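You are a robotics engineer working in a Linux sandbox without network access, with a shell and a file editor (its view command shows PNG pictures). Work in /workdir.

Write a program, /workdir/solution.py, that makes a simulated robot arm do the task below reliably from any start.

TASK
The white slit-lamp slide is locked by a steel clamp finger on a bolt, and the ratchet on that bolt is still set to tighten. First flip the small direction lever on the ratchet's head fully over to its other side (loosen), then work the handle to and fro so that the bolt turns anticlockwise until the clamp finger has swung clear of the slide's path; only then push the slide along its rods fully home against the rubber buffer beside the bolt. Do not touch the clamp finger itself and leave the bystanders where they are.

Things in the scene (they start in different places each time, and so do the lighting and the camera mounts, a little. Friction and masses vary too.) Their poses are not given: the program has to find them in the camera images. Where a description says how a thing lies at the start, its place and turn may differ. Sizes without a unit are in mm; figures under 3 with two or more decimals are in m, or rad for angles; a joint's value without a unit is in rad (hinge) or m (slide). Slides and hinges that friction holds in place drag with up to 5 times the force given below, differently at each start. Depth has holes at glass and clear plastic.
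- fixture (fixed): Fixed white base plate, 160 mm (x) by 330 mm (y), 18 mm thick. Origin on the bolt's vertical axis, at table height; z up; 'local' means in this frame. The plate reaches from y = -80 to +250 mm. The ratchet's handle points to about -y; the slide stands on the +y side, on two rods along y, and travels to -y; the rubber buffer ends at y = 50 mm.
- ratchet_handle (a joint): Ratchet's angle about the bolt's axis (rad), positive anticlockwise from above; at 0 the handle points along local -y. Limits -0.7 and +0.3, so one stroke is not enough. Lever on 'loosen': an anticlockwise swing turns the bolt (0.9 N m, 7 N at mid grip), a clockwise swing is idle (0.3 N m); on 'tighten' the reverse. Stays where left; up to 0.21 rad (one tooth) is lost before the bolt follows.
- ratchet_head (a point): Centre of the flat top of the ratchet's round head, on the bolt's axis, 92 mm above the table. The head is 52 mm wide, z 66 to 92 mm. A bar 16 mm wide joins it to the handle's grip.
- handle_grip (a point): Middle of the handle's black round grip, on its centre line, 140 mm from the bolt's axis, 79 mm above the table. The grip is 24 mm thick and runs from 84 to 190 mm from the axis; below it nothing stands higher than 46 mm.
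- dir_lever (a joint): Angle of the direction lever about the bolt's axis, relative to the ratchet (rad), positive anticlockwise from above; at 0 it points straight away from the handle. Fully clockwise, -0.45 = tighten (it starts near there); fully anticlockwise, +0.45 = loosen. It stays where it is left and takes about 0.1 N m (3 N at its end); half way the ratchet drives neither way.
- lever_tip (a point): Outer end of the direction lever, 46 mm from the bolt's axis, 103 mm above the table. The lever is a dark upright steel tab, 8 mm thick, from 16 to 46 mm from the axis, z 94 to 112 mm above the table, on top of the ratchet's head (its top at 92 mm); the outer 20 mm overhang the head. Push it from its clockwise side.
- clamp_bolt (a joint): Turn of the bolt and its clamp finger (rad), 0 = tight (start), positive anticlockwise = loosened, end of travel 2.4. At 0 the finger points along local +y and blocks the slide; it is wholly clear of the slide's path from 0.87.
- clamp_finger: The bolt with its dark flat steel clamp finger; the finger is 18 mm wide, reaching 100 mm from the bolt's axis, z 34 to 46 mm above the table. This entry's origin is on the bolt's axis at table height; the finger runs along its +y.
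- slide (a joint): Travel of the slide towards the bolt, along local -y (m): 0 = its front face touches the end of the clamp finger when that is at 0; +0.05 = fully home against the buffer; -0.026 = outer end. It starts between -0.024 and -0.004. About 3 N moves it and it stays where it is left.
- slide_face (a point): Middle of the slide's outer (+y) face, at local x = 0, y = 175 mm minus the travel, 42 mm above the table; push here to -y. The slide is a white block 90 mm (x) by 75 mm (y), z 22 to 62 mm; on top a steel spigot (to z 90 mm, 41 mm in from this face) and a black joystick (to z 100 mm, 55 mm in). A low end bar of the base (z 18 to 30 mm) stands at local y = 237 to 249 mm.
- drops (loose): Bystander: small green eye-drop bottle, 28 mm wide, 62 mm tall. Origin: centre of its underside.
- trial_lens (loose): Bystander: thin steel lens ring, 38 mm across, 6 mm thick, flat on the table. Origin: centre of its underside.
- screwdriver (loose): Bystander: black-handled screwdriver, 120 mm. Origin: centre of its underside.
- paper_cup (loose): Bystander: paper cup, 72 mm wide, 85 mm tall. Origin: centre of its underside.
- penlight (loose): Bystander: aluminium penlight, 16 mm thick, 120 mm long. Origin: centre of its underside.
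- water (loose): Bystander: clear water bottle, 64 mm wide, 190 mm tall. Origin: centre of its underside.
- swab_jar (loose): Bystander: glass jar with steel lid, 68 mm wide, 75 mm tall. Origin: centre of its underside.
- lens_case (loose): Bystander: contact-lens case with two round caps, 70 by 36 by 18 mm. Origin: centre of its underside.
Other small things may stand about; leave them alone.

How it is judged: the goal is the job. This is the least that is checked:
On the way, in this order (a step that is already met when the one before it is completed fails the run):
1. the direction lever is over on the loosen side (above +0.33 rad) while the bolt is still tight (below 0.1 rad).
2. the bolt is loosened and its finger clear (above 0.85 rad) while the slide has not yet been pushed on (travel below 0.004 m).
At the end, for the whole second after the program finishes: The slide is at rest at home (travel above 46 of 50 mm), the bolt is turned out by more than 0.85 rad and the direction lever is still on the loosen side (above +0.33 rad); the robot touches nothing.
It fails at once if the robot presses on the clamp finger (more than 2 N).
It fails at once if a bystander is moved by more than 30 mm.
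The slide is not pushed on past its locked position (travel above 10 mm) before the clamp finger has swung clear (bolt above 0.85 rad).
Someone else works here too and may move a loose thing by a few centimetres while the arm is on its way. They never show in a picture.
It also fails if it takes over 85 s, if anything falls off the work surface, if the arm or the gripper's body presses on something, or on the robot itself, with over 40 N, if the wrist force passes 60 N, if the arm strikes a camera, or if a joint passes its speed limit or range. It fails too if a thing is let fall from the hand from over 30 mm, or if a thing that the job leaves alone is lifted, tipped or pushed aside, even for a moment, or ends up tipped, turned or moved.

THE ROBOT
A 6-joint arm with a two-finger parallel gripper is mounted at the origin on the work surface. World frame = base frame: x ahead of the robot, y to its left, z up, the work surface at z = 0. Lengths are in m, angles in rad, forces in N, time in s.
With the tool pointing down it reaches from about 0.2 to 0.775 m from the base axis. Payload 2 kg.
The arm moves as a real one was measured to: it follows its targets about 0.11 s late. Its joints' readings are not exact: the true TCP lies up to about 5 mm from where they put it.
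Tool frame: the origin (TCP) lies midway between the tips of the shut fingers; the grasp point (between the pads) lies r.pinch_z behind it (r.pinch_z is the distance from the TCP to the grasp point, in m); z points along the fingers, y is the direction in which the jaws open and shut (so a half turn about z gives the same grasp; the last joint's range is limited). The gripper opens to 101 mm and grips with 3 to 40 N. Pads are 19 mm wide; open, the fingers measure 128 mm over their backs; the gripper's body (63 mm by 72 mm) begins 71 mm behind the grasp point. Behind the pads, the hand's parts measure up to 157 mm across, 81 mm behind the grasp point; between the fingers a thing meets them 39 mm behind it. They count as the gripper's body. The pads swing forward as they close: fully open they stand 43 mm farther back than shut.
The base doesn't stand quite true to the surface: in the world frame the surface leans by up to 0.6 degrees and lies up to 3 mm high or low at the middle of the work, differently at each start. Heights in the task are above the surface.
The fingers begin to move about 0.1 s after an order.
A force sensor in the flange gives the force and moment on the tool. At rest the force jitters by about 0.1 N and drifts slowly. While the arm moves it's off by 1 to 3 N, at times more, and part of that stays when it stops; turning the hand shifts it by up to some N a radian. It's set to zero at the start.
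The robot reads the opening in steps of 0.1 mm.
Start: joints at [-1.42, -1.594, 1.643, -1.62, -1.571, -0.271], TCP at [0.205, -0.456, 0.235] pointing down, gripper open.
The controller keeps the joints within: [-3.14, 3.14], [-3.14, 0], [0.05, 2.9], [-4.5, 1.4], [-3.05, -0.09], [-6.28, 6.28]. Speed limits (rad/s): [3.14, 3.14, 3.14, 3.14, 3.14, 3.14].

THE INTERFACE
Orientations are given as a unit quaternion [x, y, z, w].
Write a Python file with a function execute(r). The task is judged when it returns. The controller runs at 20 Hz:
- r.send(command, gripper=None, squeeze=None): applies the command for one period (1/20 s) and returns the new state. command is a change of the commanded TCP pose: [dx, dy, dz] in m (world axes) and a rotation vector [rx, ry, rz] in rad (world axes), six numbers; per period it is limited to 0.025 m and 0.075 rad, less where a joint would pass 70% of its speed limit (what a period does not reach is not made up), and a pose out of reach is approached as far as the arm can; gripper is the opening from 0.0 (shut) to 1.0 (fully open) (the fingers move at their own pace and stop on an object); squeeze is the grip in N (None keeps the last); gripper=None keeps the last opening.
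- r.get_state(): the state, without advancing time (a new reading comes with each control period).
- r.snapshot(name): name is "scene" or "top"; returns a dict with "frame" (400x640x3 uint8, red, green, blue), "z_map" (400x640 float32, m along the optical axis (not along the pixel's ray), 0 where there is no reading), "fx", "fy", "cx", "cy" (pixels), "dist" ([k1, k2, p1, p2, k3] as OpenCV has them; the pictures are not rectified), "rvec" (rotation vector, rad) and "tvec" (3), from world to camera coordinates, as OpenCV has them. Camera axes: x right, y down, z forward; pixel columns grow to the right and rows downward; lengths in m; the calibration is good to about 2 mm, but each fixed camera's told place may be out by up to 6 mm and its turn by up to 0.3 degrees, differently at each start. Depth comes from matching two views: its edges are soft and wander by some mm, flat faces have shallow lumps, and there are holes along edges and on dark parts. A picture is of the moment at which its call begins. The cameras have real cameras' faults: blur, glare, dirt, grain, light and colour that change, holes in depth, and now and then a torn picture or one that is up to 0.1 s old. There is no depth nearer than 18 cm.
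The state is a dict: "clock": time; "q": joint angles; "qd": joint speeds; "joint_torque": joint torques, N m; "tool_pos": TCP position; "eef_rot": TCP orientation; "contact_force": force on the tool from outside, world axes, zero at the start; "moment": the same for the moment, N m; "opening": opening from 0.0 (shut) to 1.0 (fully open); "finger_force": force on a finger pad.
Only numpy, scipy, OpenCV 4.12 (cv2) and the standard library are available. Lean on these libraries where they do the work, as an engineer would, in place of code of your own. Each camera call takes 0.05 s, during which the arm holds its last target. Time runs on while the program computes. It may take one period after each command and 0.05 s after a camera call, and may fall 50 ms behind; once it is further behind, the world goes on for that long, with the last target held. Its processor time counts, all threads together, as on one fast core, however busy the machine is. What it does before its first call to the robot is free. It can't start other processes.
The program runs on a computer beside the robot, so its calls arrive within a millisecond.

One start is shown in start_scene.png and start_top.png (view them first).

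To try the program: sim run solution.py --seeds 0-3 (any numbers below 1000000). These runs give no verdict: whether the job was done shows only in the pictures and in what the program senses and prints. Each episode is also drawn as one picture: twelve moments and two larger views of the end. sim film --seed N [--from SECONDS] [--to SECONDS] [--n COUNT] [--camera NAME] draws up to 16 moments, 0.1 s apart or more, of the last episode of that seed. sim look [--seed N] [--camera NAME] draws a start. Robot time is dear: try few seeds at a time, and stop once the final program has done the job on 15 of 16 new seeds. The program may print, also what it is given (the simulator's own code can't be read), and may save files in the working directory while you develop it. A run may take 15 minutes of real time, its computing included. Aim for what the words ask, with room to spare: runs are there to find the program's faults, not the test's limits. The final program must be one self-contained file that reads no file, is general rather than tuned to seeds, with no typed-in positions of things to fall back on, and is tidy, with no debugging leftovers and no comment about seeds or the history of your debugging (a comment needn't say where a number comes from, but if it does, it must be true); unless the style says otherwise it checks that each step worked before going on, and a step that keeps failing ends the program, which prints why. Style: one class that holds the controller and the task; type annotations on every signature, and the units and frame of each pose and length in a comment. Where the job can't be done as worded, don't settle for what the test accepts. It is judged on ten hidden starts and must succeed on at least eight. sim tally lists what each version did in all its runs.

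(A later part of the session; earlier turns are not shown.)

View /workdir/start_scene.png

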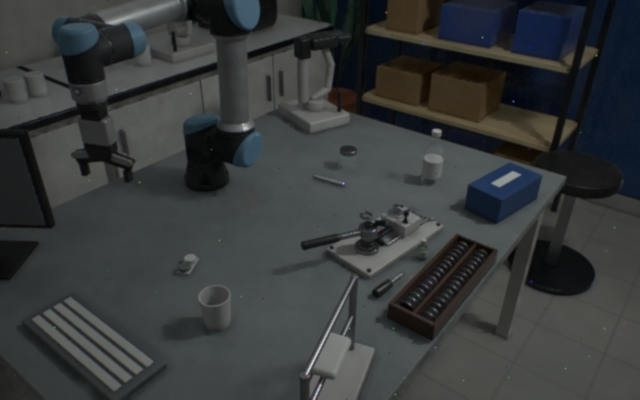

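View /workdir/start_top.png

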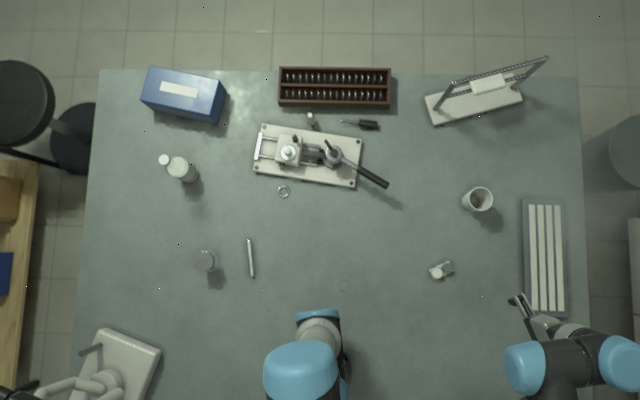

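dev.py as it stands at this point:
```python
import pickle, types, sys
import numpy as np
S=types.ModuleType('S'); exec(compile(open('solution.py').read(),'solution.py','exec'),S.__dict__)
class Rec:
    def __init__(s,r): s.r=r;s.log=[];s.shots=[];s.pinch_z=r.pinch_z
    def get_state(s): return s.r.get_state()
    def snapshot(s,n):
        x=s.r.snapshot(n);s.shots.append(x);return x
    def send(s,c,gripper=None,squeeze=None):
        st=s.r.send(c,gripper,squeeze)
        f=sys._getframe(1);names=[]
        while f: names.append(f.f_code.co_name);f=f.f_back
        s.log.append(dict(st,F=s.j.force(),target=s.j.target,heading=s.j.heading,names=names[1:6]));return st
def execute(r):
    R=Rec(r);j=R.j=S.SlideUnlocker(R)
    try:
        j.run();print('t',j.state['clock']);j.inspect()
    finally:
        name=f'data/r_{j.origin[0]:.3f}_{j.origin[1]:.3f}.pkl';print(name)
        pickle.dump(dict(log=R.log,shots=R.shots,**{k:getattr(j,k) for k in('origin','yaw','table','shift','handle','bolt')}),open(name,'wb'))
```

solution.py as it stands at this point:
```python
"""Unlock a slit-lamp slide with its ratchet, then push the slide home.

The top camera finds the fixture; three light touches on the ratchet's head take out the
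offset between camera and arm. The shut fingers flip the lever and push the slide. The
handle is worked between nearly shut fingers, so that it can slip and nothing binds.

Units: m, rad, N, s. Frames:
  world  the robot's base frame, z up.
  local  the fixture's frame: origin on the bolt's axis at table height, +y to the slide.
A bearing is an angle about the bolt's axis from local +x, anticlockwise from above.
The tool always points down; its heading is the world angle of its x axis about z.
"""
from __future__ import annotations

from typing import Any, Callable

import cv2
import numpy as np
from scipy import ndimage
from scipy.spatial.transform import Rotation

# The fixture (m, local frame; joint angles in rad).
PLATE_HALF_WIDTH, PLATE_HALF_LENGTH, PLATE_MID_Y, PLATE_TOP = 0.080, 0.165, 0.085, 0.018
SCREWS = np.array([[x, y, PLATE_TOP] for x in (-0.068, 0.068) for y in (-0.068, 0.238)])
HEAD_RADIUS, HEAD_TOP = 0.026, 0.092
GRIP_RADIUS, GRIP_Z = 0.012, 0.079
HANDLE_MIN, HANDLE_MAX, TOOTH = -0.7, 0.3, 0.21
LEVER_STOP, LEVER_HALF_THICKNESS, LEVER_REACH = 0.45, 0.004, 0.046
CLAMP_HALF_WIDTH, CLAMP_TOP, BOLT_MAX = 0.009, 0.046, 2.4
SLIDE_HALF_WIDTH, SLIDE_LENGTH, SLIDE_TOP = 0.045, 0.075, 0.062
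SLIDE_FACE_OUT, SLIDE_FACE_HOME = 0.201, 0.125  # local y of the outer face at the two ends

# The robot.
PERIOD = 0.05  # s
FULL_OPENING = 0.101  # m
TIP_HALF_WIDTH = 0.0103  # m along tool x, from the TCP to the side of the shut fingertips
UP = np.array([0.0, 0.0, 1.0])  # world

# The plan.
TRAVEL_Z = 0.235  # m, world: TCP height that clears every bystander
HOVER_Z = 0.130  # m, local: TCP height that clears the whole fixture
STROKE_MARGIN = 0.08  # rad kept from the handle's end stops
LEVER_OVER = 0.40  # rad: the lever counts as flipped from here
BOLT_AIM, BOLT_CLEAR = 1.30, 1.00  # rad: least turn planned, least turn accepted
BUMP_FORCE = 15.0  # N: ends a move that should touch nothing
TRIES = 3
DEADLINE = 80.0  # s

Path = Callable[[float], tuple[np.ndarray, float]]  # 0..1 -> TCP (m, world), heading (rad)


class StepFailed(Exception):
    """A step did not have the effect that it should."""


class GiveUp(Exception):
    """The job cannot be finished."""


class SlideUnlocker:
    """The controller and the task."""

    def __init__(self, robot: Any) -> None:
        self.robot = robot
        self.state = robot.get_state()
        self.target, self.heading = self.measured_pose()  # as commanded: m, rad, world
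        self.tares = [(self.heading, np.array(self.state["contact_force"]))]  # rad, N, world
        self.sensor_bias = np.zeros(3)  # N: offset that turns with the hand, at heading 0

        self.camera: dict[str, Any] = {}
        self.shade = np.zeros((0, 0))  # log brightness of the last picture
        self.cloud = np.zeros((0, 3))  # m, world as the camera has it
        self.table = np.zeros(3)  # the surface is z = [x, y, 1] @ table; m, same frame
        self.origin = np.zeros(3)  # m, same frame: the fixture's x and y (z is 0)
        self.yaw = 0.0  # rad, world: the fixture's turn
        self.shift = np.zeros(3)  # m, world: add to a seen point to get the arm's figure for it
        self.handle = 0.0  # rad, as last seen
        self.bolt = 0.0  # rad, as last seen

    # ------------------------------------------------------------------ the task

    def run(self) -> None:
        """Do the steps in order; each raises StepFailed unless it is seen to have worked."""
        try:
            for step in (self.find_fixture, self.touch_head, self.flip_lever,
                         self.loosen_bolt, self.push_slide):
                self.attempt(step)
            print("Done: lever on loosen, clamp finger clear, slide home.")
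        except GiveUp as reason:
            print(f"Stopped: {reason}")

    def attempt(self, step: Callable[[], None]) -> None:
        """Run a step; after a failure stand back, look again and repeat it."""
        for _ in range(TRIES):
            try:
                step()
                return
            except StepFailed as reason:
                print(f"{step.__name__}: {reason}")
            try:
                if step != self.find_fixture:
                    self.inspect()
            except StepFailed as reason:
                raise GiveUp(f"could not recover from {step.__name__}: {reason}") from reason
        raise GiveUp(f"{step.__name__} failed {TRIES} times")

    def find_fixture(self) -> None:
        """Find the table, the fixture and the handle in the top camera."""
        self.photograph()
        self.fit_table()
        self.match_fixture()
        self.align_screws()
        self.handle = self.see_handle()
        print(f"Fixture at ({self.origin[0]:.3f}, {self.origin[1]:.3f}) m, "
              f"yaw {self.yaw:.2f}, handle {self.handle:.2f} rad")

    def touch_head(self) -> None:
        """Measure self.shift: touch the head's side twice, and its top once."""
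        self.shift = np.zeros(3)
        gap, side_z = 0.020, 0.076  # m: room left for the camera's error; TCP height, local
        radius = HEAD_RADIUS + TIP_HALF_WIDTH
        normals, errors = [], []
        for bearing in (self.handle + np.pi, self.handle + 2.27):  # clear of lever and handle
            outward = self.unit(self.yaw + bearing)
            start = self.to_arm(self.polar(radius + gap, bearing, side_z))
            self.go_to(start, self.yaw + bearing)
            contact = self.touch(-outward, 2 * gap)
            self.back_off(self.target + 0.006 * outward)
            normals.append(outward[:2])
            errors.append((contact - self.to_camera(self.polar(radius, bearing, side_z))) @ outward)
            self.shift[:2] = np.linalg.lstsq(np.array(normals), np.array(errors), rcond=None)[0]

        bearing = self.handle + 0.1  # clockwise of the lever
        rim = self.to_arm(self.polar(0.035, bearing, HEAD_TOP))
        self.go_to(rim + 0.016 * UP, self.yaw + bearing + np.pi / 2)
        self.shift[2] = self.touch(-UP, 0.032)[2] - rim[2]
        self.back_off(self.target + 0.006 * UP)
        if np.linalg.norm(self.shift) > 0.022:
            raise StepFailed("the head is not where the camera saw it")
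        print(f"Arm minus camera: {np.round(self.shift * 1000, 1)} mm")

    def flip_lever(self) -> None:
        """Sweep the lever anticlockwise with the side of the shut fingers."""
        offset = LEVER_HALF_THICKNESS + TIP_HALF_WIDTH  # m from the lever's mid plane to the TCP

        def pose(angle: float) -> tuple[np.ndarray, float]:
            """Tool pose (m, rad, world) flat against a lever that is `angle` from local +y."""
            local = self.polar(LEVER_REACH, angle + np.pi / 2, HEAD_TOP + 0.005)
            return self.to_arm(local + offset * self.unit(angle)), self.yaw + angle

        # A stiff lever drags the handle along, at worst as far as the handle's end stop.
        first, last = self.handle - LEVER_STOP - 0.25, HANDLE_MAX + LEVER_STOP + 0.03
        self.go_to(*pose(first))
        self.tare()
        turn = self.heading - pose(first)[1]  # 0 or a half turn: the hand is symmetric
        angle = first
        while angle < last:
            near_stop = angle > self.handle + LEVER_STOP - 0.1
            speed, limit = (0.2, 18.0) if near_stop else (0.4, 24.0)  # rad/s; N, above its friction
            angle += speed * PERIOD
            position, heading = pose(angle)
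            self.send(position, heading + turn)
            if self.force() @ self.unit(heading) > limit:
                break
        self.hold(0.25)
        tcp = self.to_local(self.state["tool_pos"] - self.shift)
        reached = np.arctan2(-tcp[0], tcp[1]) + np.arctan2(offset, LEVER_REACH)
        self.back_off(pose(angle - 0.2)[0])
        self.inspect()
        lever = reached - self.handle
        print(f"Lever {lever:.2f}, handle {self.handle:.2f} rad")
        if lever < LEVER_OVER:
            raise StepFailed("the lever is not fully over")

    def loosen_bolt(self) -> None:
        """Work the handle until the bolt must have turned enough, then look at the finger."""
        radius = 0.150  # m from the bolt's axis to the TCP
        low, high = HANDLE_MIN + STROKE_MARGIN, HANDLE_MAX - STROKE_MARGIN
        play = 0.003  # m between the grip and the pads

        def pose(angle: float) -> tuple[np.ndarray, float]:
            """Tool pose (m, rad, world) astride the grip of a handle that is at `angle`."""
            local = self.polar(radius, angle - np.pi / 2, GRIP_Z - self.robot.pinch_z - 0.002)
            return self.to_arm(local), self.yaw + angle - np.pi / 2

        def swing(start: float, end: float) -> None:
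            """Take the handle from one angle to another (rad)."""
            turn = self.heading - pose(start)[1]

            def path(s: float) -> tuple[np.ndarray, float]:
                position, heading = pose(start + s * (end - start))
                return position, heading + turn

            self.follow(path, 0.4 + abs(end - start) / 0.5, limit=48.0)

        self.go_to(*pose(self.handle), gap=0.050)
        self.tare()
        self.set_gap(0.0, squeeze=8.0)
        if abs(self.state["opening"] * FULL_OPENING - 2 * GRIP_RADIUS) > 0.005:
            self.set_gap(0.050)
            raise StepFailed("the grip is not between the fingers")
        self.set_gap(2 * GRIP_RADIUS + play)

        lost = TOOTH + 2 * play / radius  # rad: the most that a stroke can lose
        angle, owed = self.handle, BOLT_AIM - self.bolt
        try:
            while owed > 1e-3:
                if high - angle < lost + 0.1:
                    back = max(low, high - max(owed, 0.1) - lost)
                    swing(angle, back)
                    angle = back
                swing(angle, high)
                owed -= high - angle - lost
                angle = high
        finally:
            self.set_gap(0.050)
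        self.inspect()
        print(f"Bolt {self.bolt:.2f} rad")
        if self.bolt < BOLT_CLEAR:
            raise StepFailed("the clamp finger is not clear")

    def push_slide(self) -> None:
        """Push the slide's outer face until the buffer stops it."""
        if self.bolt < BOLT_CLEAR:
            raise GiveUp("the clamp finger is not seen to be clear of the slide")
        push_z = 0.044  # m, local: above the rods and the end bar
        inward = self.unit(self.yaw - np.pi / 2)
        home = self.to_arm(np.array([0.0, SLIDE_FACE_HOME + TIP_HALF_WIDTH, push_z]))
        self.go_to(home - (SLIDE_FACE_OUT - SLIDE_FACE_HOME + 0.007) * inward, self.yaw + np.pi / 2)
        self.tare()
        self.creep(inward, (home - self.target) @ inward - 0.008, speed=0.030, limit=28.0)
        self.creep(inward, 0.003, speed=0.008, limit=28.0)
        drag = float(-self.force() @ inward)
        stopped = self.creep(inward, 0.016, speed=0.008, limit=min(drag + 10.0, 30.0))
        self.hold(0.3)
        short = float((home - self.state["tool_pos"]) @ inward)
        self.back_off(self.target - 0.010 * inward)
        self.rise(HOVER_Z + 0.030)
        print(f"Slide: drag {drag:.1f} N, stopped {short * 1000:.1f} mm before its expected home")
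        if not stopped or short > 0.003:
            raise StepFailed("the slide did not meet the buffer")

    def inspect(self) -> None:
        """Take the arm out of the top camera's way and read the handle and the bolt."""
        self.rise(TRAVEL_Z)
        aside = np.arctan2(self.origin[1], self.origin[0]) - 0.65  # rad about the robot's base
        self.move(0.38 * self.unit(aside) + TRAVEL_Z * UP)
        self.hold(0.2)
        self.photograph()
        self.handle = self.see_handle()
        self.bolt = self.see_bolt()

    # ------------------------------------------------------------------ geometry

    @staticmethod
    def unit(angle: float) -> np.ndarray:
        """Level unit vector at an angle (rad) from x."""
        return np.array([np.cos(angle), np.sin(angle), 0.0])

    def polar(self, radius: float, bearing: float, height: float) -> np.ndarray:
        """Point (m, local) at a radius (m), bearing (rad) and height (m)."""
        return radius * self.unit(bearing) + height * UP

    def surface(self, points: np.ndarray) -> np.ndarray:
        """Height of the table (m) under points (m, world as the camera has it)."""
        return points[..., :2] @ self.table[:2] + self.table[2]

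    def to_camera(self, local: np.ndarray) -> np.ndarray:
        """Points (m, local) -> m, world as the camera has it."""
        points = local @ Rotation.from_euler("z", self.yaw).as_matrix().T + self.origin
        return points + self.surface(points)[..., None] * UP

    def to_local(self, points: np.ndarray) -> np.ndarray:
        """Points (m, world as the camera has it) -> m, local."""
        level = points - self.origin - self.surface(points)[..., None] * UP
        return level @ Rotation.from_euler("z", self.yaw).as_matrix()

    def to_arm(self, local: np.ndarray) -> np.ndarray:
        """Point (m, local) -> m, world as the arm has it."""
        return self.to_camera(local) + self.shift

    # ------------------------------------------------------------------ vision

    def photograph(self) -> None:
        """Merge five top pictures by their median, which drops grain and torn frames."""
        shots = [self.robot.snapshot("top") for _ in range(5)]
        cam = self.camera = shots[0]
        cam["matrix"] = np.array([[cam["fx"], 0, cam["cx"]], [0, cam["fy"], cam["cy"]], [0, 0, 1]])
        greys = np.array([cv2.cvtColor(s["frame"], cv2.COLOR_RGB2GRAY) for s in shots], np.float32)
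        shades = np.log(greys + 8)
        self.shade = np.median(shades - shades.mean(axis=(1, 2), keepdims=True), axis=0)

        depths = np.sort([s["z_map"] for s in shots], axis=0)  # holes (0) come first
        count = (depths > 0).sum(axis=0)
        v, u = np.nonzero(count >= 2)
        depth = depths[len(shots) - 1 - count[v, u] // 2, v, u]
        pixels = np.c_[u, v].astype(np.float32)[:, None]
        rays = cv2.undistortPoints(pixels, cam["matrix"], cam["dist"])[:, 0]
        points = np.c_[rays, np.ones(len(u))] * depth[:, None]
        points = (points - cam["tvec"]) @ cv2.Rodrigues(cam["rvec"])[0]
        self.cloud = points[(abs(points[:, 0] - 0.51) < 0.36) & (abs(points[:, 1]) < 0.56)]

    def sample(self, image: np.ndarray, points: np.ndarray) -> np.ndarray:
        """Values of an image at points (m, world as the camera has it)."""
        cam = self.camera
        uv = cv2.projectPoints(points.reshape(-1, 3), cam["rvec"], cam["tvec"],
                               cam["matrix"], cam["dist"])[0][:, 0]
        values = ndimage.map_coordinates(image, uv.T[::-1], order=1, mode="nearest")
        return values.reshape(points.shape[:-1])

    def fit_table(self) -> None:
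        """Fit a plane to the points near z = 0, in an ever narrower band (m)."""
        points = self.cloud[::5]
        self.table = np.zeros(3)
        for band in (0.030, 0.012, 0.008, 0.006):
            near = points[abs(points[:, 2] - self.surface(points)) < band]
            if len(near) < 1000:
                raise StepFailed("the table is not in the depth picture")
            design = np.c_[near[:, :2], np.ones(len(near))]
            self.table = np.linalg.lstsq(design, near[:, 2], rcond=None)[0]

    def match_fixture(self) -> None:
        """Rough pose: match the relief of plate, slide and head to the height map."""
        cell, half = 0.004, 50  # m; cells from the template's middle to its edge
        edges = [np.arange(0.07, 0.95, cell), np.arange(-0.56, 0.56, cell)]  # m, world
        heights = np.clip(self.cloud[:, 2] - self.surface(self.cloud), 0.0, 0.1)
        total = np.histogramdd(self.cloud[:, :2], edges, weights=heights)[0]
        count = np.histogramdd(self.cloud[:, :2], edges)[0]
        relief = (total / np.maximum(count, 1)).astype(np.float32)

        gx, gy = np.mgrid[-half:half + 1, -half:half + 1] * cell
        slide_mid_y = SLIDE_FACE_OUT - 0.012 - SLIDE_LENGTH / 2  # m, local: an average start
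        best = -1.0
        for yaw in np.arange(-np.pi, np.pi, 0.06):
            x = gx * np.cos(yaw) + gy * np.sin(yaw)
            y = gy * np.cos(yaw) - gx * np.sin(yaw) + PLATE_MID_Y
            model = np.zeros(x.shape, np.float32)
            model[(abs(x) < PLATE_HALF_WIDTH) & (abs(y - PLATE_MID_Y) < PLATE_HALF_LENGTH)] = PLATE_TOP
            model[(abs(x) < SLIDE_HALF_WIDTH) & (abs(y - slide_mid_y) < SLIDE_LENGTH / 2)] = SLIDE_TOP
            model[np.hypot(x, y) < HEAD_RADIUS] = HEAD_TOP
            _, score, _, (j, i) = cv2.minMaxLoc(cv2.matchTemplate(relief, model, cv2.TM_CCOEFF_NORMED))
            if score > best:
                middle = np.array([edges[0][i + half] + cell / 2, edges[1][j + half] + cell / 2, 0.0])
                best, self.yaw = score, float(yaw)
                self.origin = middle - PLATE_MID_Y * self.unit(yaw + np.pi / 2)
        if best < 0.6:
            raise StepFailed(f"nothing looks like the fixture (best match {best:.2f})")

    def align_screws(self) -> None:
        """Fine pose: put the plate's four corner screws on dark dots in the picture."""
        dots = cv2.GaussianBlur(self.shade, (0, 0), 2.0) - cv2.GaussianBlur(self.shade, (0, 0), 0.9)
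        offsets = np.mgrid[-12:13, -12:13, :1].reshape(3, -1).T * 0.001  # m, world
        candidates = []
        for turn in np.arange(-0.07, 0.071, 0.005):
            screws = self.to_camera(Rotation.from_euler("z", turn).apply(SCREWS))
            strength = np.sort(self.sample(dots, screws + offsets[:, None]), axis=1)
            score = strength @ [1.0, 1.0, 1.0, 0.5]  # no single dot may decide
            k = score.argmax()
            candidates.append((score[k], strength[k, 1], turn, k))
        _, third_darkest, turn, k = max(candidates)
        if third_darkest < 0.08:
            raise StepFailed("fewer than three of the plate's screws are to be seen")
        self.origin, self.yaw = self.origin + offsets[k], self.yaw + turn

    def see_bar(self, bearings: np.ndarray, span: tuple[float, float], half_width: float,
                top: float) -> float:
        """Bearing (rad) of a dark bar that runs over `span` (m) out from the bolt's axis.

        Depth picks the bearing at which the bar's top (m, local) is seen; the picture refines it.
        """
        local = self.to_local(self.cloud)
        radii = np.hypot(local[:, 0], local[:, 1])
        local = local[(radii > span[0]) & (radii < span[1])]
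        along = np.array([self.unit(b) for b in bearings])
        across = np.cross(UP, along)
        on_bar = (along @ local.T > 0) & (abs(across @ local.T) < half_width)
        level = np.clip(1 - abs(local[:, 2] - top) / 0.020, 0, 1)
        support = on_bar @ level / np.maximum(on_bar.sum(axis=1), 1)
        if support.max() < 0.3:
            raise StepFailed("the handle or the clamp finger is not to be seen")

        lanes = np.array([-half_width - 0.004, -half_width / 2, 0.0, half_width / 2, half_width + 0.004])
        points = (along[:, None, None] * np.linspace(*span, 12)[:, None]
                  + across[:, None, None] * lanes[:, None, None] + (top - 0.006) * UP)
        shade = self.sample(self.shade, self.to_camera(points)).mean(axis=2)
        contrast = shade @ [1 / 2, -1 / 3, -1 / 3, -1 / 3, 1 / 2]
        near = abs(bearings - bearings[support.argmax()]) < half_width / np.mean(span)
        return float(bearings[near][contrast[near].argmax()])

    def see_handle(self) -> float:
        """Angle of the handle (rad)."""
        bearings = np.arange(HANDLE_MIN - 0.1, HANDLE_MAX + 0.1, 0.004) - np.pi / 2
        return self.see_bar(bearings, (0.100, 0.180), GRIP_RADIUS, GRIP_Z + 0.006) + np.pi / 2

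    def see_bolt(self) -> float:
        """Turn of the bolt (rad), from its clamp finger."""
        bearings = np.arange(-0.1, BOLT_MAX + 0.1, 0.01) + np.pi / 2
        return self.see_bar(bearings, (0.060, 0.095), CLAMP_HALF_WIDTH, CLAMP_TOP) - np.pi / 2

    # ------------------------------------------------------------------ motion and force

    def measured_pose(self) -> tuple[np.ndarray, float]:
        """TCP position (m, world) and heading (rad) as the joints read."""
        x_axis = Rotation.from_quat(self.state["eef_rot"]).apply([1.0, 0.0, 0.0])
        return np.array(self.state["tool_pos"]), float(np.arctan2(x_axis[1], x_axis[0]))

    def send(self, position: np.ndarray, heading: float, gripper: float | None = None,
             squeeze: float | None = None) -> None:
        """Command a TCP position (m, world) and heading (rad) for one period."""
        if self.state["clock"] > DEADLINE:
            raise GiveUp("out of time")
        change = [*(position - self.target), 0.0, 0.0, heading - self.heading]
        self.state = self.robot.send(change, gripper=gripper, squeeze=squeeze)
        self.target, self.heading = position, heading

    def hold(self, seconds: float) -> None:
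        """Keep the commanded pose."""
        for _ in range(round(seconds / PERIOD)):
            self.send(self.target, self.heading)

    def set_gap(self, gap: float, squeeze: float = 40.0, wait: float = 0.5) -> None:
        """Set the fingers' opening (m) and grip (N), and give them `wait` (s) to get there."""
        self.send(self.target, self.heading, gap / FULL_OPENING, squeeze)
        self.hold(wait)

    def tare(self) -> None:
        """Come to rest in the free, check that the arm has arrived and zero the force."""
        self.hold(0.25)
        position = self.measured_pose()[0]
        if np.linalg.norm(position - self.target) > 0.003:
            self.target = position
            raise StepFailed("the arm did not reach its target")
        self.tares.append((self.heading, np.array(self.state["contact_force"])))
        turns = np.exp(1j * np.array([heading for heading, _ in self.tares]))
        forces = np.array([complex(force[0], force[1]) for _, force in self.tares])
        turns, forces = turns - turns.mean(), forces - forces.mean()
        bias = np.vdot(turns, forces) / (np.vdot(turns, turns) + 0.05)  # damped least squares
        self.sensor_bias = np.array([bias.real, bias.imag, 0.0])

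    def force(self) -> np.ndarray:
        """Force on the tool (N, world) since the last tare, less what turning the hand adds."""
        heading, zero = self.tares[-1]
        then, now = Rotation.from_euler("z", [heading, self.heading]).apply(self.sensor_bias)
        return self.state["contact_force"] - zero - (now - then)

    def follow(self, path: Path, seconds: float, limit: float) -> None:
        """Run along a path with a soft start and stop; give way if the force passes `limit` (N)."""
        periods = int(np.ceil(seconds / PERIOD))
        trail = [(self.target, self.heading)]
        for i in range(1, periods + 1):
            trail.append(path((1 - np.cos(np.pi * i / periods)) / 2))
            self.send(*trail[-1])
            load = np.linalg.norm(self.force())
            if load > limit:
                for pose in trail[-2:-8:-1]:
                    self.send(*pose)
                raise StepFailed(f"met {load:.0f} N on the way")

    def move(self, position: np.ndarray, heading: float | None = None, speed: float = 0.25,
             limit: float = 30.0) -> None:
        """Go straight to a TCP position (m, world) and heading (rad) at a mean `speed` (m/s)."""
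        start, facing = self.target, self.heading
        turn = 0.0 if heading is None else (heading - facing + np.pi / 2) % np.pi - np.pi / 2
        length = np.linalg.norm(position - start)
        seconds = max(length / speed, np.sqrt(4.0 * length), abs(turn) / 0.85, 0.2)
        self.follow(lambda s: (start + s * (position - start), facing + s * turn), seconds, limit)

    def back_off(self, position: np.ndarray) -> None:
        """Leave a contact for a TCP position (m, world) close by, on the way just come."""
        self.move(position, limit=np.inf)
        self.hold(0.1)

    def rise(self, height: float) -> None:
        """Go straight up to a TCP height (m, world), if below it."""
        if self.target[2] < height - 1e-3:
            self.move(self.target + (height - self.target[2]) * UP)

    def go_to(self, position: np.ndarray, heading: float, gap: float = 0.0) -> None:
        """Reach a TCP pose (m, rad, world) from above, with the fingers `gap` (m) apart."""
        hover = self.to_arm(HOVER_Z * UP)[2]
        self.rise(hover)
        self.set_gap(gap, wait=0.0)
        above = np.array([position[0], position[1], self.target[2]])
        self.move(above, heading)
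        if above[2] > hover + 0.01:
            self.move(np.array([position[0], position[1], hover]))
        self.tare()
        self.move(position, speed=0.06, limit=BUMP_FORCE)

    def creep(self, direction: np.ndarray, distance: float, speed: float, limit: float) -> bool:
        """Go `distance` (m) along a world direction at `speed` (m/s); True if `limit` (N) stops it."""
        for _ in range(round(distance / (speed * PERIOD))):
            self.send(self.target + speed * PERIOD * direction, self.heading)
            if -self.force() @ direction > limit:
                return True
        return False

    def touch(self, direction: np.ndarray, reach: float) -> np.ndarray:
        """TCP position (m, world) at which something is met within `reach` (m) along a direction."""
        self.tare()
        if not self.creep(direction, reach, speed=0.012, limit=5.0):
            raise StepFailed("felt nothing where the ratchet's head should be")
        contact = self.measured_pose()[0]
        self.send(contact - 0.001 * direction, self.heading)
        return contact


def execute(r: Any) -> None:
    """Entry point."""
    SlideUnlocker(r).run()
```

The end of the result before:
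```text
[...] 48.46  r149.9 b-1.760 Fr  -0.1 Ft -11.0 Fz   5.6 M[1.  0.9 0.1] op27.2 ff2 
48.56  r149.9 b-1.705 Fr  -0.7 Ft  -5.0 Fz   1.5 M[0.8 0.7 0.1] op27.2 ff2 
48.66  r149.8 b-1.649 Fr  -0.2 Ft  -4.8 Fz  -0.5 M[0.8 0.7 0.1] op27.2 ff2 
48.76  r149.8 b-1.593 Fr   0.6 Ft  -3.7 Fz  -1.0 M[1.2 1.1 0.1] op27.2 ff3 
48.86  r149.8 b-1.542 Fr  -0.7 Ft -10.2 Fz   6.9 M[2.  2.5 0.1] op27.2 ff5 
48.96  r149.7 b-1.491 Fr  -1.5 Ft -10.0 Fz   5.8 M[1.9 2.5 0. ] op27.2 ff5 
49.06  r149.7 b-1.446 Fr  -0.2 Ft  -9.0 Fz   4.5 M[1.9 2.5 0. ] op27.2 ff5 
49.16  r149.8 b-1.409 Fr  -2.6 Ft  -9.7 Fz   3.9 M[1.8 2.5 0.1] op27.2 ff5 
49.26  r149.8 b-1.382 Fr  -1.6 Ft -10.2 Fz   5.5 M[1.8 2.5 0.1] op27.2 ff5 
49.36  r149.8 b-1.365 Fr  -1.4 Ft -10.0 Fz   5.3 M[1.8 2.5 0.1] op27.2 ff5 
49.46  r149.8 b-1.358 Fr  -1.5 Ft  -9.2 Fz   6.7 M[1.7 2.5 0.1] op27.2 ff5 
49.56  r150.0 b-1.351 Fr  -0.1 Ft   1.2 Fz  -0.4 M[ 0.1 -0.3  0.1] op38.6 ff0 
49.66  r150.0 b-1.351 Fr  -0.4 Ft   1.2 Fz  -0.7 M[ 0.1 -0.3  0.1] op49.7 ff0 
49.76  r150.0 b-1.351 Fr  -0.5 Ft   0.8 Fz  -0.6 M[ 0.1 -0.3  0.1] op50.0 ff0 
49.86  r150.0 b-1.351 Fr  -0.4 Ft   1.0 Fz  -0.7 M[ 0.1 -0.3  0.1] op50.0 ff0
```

```bash
cd /workdir; cat > exp2.py <<'E'
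exec(open('dev.py').read().split('def execute')[0])
def execute(r):
    R=Rec(r);j=R.j=S.SlideUnlocker(R);S.DEADLINE=84
    j.find_fixture();j.touch_head();j.flip_lever()
    def pose(a): return j.to_arm(j.polar(.15,a-np.pi/2,.062)),j.yaw+a-np.pi/2
    j.go_to(*pose(j.handle),gap=.05);j.tare();j.set_gap(.027);turn=j.heading-pose(j.handle)[1]
    a=j.handle
    for end,v in((-.62,.07),(-.42,.2),(-.62,.15),(.2,.4),(-.62,.1),(.2,.4),(-.62,.2),(.2,.4),(-.62,.35),(-.2,.4)):
        out=[];s=np.sign(end-a)
        while (end-a)*s>0:
            a+=s*v*.05;p,h=pose(a);j.send(p,h+turn);f=j.force()@j.unit(j.yaw+a);out.append((a,f))
            if abs(f)>28:print('STOP');break
        j.hold(.2)
        k=max(1,round(.02/(v*.05)));print(end,v,' '.join(f'{max([o[1] for o in out[i:i+k]],key=abs):.0f}' for i in range(0,len(out),k)))
    j.set_gap(.05);j.inspect();print(j.bolt)
E
sim run exp2.py --seeds 2
```

```text
seed 2: ran (71.29 s, 0.79 s of it while the program computed)
  peaks (forces smoothed over 0.04 s; joint_speed as a share of its limit): {'wrist_N': 23.98, 'joint_speed': 0.44}
  printed:
    Fixture at (0.622, 0.029) m, yaw -0.08, handle -0.20 rad
    Arm minus camera: [-8.2 -0.5 -6.2] mm
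    Lever 0.51, handle -0.03 rad
    -0.62 0.07 2 2 5 4 5 4 4 2 3 3 1 2 5 6 5 4 3 3 3 2 2 3 4 4 5 5 6 3 2
    -0.42 0.2 2 0 -4 -3 -3 -2 -2 -2 -2 -3 -4
    -0.62 0.15 -7 -1 1 2 5 5 7 6 4 2
    0.2 0.4 1 -0 0 -2 -2 -3 -2 -2 -2 -3 -2 -7 -10 -9 -8 -9 -8 -8 -8 -7 -7 -8 -8 -9 -9 -9 -9 -9 -10 -9 -9 -9 -8 -9 -8 -9 -9 -9 -9 -9 -8 -8
    -0.62 0.1 -9 -1 1 2 4 5 4 6 5 2 2 2 2 2 3 4 5 5 5 3 3 3 2 2 2 4 5 5 5 5 3 2 2 3 2 3 4 5 5 5 5 3
    0.2 0.4 1 -1 -1 -3 -3 -3 -2 -1 -2 -1 -2 -10 -9 -9 -7 -9 -10 -9 -9 -9 -9 -9 -9 -9 -8 -9 -10 -9 -7 -9 -8 -7 -7 -9 -8 -9 -8 -8 -10 -10 -11 -10
    -0.62 0.2 -7 -1 1 2 2 6 6 8 8 7 8 3 2 1 2 3 5 6 7 6 5 2 2 2 1 1 4 6 6 7 4 8 2 3 2 2 3 4 5 7 7 7
    0.2 0.4 1 -0 0 -3 -2 -3 -3 -3 -2 -1 -7 -9 -8 -9 -10 -9 -8 -9 -8 -8 -9 -9 -10 -9 -8 -9 -8 -8 -10 -9 -9 -8 -8 -8 -8 -8 -9 -8 -10 -10 -8 -8
    -0.62 0.35 -7 -1 0 1 2 1 3 7 8 9 8 1 7 5 1 2 2 2 1 4 5 8 7 8 8 3 3 2 3 1 2 2 1 5 7 8 9 8 5 5 5 1 2 1 0 1 4 5
    -0.2 0.4 3 -1 -0 -2 -2 -3 -2 -3 -8 -8 -8 -10 -8 -9 -8 -9 -9 -8 -10 -8 -8 -8
    2.109999999999999
seed 2 drawn, picture: /workdir/pics/film_15_2.png
1 run
```

```bash
cd /workdir; python3 - <<'E'
s=open('solution.py').read()
def rep(a,b):
    global s
    assert s.count(a)==1,a
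    s=s.replace(a,b)
rep("BOLT_AIM, BOLT_CLEAR = 1.30, 1.00","BOLT_AIM, BOLT_CLEAR = 1.15, 1.00")
rep('''LEVER_OVER = 0.40''','''DRIVE_SPEED = 0.50  # rad/s of the handle, anticlockwise
IDLE_SPEED = 0.18  # rad/s, clockwise: when hurried, the pawl drags the bolt back or jams
LEVER_OVER = 0.42''')
rep('''            self.follow(path, 0.4 + abs(end - start) / 0.5, limit=48.0)''','''            speed = DRIVE_SPEED if end > start else IDLE_SPEED
            self.follow(path, RAMP + abs(end - start) / speed, limit=42.0)''')
rep('''TRIES = 3''','''RAMP = 0.4  # s: the longest that a move takes to speed up or slow down
TRIES = 3''')
rep('''        angle, owed = self.handle, BOLT_AIM - self.bolt
        try:
            while owed > 1e-3:
                if high - angle < lost + 0.1:
                    back = max(low, high - max(owed, 0.1) - lost)
                    swing(angle, back)
                    angle = back
                swing(angle, high)
                owed -= high - angle - lost
                angle = high
''','''        angle = max(self.handle, high)
        owed = BOLT_AIM - self.bolt - max(angle - self.handle - lost, 0.0)
        try:
            swing(self.handle, angle)
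            while owed > 1e-3:
                back = max(low, high - max(owed, 0.1) - lost)
                swing(angle, back)
                swing(back, high)
                angle, owed = high, owed - (high - back - lost)
''')
rep('''        periods = int(np.ceil(seconds / PERIOD))
        trail = [(self.target, self.heading)]
        for i in range(1, periods + 1):
            trail.append(path((1 - np.cos(np.pi * i / periods)) / 2))
''','''        times = np.arange(PERIOD / 2, seconds, PERIOD)
        pace = np.minimum(np.minimum(times, times[::-1]), min(RAMP, 0.35 * seconds))
        trail = [(self.target, self.heading)]
        for progress in np.cumsum(pace) / pace.sum():
            trail.append(path(progress))
''')
open('solution.py','w').write(s)
E
cat > sheet.py <<'E'
import pickle,sys,numpy as np,cv2
from solution import *
tiles=[]
for f in sys.argv[1:]:
    d=pickle.load(open(f,'rb'))
    class R:
        i=0
        def get_state(s): return d['log'][0]
        def snapshot(s,n): s.i+=1;return d['shots'][-s.i]
    j=SlideUnlocker(R());j.photograph();j.origin,j.yaw,j.table=d['origin'],d['yaw'],d['table'];h=j.see_handle()
    col=[]
    for z,ys in((.062,(.15,.03)),(.106,(.07,-.05))):
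        x,y=np.meshgrid(np.arange(-.1,.08,.0005),np.arange(*ys,-.0005));g=np.exp(j.sample(j.shade,j.to_camera(np.dstack([x,y,x*0+z]))))
        o=cv2.cvtColor(np.clip(g/np.percentile(g,99)*255,0,255).astype(np.uint8),cv2.COLOR_GRAY2BGR);p=lambda v:(int((v[0]+.1)/.0005),int((ys[0]-v[1])/.0005))
        if z<.1:
            cv2.line(o,p((-.06,.125)),p((-.03,.125)),(0,255,0));cv2.line(o,p((-.06,.129)),p((-.03,.129)),(0,0,255));cv2.putText(o,f[7:-4],(2,14),0,.5,(255,0,0))
        else:
            for a,c in((.45,(0,255,0)),(.33,(0,0,255))): cv2.line(o,p(j.polar(.03,h+a+np.pi/2,0)),p(j.polar(.056,h+a+np.pi/2,0)),c)
        col.append(o)
    tiles.append(np.vstack(col))
    pk={}
    for L in d['log']:
        k=[n for n in L['names'] if n in('touch_head','flip_lever','loosen_bolt','push_slide')]
        if k: pk[k[0]]=max(pk.get(k[0],0),round(float(np.linalg.norm(L['F']))))
    print(f,'final bolt %.2f'%j.see_bolt(),pk)
while len(tiles)%4:tiles.append(tiles[0]*0)
cv2.imwrite('a.png',np.vstack([np.hstack(tiles[i:i+4]) for i in range(0,len(tiles),4)]))
E
rm data/r_*; sim run dev.py --seeds 2,4-10 | grep -v drawn; python3 sheet.py data/r_*
```

View /workdir/a.png

```text
seed 2: ran (64.75 s, 1.4 s of it while the program computed)
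  peaks (forces smoothed over 0.04 s; joint_speed as a share of its limit): {'wrist_N': 26.36, 'joint_speed': 0.43}
  printed:
    Fixture at (0.622, 0.029) m, yaw -0.08, handle -0.20 rad
    Arm minus camera: [-8.2 -0.5 -6.2] mm
    Lever 0.52, handle -0.03 rad
    Bolt 1.46 rad
    Slide: drag 6.0 N, stopped 0.0 mm before its expected home
    Done: lever on loosen, clamp finger clear, slide home.
    t 60.1667
    data/r_0.622_0.029.pkl
seed 4: ran (63.53 s, 1.32 s of it while the program computed)
  peaks (forces smoothed over 0.04 s; joint_speed as a share of its limit): {'wrist_N': 26.28, 'joint_speed': 0.43}
  printed:
    Fixture at (0.567, -0.090) m, yaw -0.57, handle -0.18 rad
    Arm minus camera: [ 4.1  1.6 -0.7] mm
    Lever 0.49, handle -0.01 rad
    Bolt 1.44 rad
    Slide: drag 3.6 N, stopped -0.5 mm before its expected home
    Done: lever on loosen, clamp finger clear, slide home.
    t 58.9
    data/r_0.567_-0.090.pkl
seed 5: ran (61.71 s, 1.41 s of it while the program computed)
  peaks (forces smoothed over 0.04 s; joint_speed as a share of its limit): {'wrist_N': 24.79, 'joint_speed': 0.44}
  printed:
    Fixture at (0.553, -0.110) m, yaw 0.04, handle -0.38 rad
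    Arm minus camera: [-1.   0.3  5.9] mm
    Lever 0.51, handle -0.23 rad
    Bolt 1.47 rad
    Slide: drag 10.4 N, stopped -0.2 mm before its expected home
    Done: lever on loosen, clamp finger clear, slide home.
    t 57.3583
    data/r_0.553_-0.110.pkl
seed 6: ran (61.72 s, 0.82 s of it while the program computed)
  peaks (forces smoothed over 0.04 s; joint_speed as a share of its limit): {'wrist_N': 26.15, 'joint_speed': 0.44}
  printed:
    Fixture at (0.505, 0.046) m, yaw 0.37, handle -0.04 rad
    Arm minus camera: [0.7 2.2 1.4] mm
    Lever 0.47, handle -0.02 rad
    Bolt 1.46 rad
    Slide: drag 12.3 N, stopped -0.3 mm before its expected home
    Done: lever on loosen, clamp finger clear, slide home.
    t 57.7583
    data/r_0.505_0.046.pkl
seed 7: ran (62.63 s, 1.08 s of it while the program computed)
  peaks (forces smoothed over 0.04 s; joint_speed as a share of its limit): {'wrist_N': 24.97, 'joint_speed': 0.43}
  printed:
    Fixture at (0.612, 0.098) m, yaw 0.11, handle -0.30 rad
    Arm minus camera: [-0.8  1.4 -1.3] mm
    Lever 0.50, handle -0.24 rad
    Bolt 1.47 rad
    Slide: drag 4.3 N, stopped 0.1 mm before its expected home
    Done: lever on loosen, clamp finger clear, slide home.
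    t 58.025
    data/r_0.612_0.098.pkl
seed 8: ran (64.16 s, 0.56 s of it while the program computed)
  peaks (forces smoothed over 0.04 s; joint_speed as a share of its limit): {'wrist_N': 25.49, 'joint_speed': 0.43}
  printed:
    Fixture at (0.636, 0.143) m, yaw 0.01, handle -0.10 rad
    Arm minus camera: [-3.3  3.6 -3. ] mm
    Lever 0.48, handle -0.02 rad
    Bolt 1.44 rad
    Slide: drag 11.6 N, stopped -0.7 mm before its expected home
    Done: lever on loosen, clamp finger clear, slide home.
    t 59.6833
    data/r_0.636_0.143.pkl
seed 9: ran (65.03 s, 1.48 s of it while the program computed)
  peaks (forces smoothed over 0.04 s; joint_speed as a share of its limit): {'wrist_N': 22.52, 'joint_speed': 0.43}
  printed:
    Fixture at (0.637, -0.024) m, yaw -0.01, handle -0.15 rad
    Arm minus camera: [ -6.3  -1.1 -10.4] mm
    Lever 0.49, handle -0.02 rad
    Bolt 1.46 rad
    Slide: drag 4.6 N, stopped -0.4 mm before its expected home
    Done: lever on loosen, clamp finger clear, slide home.
    t 60.4
    data/r_0.637_-0.024.pkl
seed 10: ran (61.97 s, 1.47 s of it while the program computed)
  peaks (forces smoothed over 0.04 s; joint_speed as a share of its limit): {'wrist_N': 25.27, 'joint_speed': 0.43}
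  printed:
    Fixture at (0.611, -0.073) m, yaw -0.14, handle -0.22 rad
    Arm minus camera: [-2.8  0.6  7.2] mm
    Lever 0.48, handle -0.20 rad
    Bolt 1.26 rad
    Slide: drag 5.6 N, stopped -0.2 mm before its expected home
    Done: lever on loosen, clamp finger clear, slide home.
    t 57.4667
    data/r_0.611_-0.073.pkl
8 run
data/r_0.505_0.046.pkl final bolt 1.46 {'touch_head': 20, 'flip_lever': 22, 'loosen_bolt': 16, 'push_slide': 28}
data/r_0.553_-0.110.pkl final bolt 1.47 {'touch_head': 14, 'flip_lever': 26, 'loosen_bolt': 12, 'push_slide': 25}
data/r_0.567_-0.090.pkl final bolt 1.44 {'touch_head': 12, 'flip_lever': 27, 'loosen_bolt': 14, 'push_slide': 20}
data/r_0.611_-0.073.pkl final bolt 1.26 {'touch_head': 12, 'flip_lever': 26, 'loosen_bolt': 15, 'push_slide': 20}
data/r_0.612_0.098.pkl final bolt 1.47 {'touch_head': 11, 'flip_lever': 26, 'loosen_bolt': 14, 'push_slide': 20}
data/r_0.622_0.029.pkl final bolt 1.47 {'touch_head': 11, 'flip_lever': 26, 'loosen_bolt': 11, 'push_slide': 22}
data/r_0.636_0.143.pkl final bolt 1.44 {'touch_head': 12, 'flip_lever': 25, 'loosen_bolt': 14, 'push_slide': 26}
data/r_0.637_-0.024.pkl final bolt 1.46 {'touch_head': 10, 'flip_lever': 24, 'loosen_bolt': 13, 'push_slide': 19}
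```

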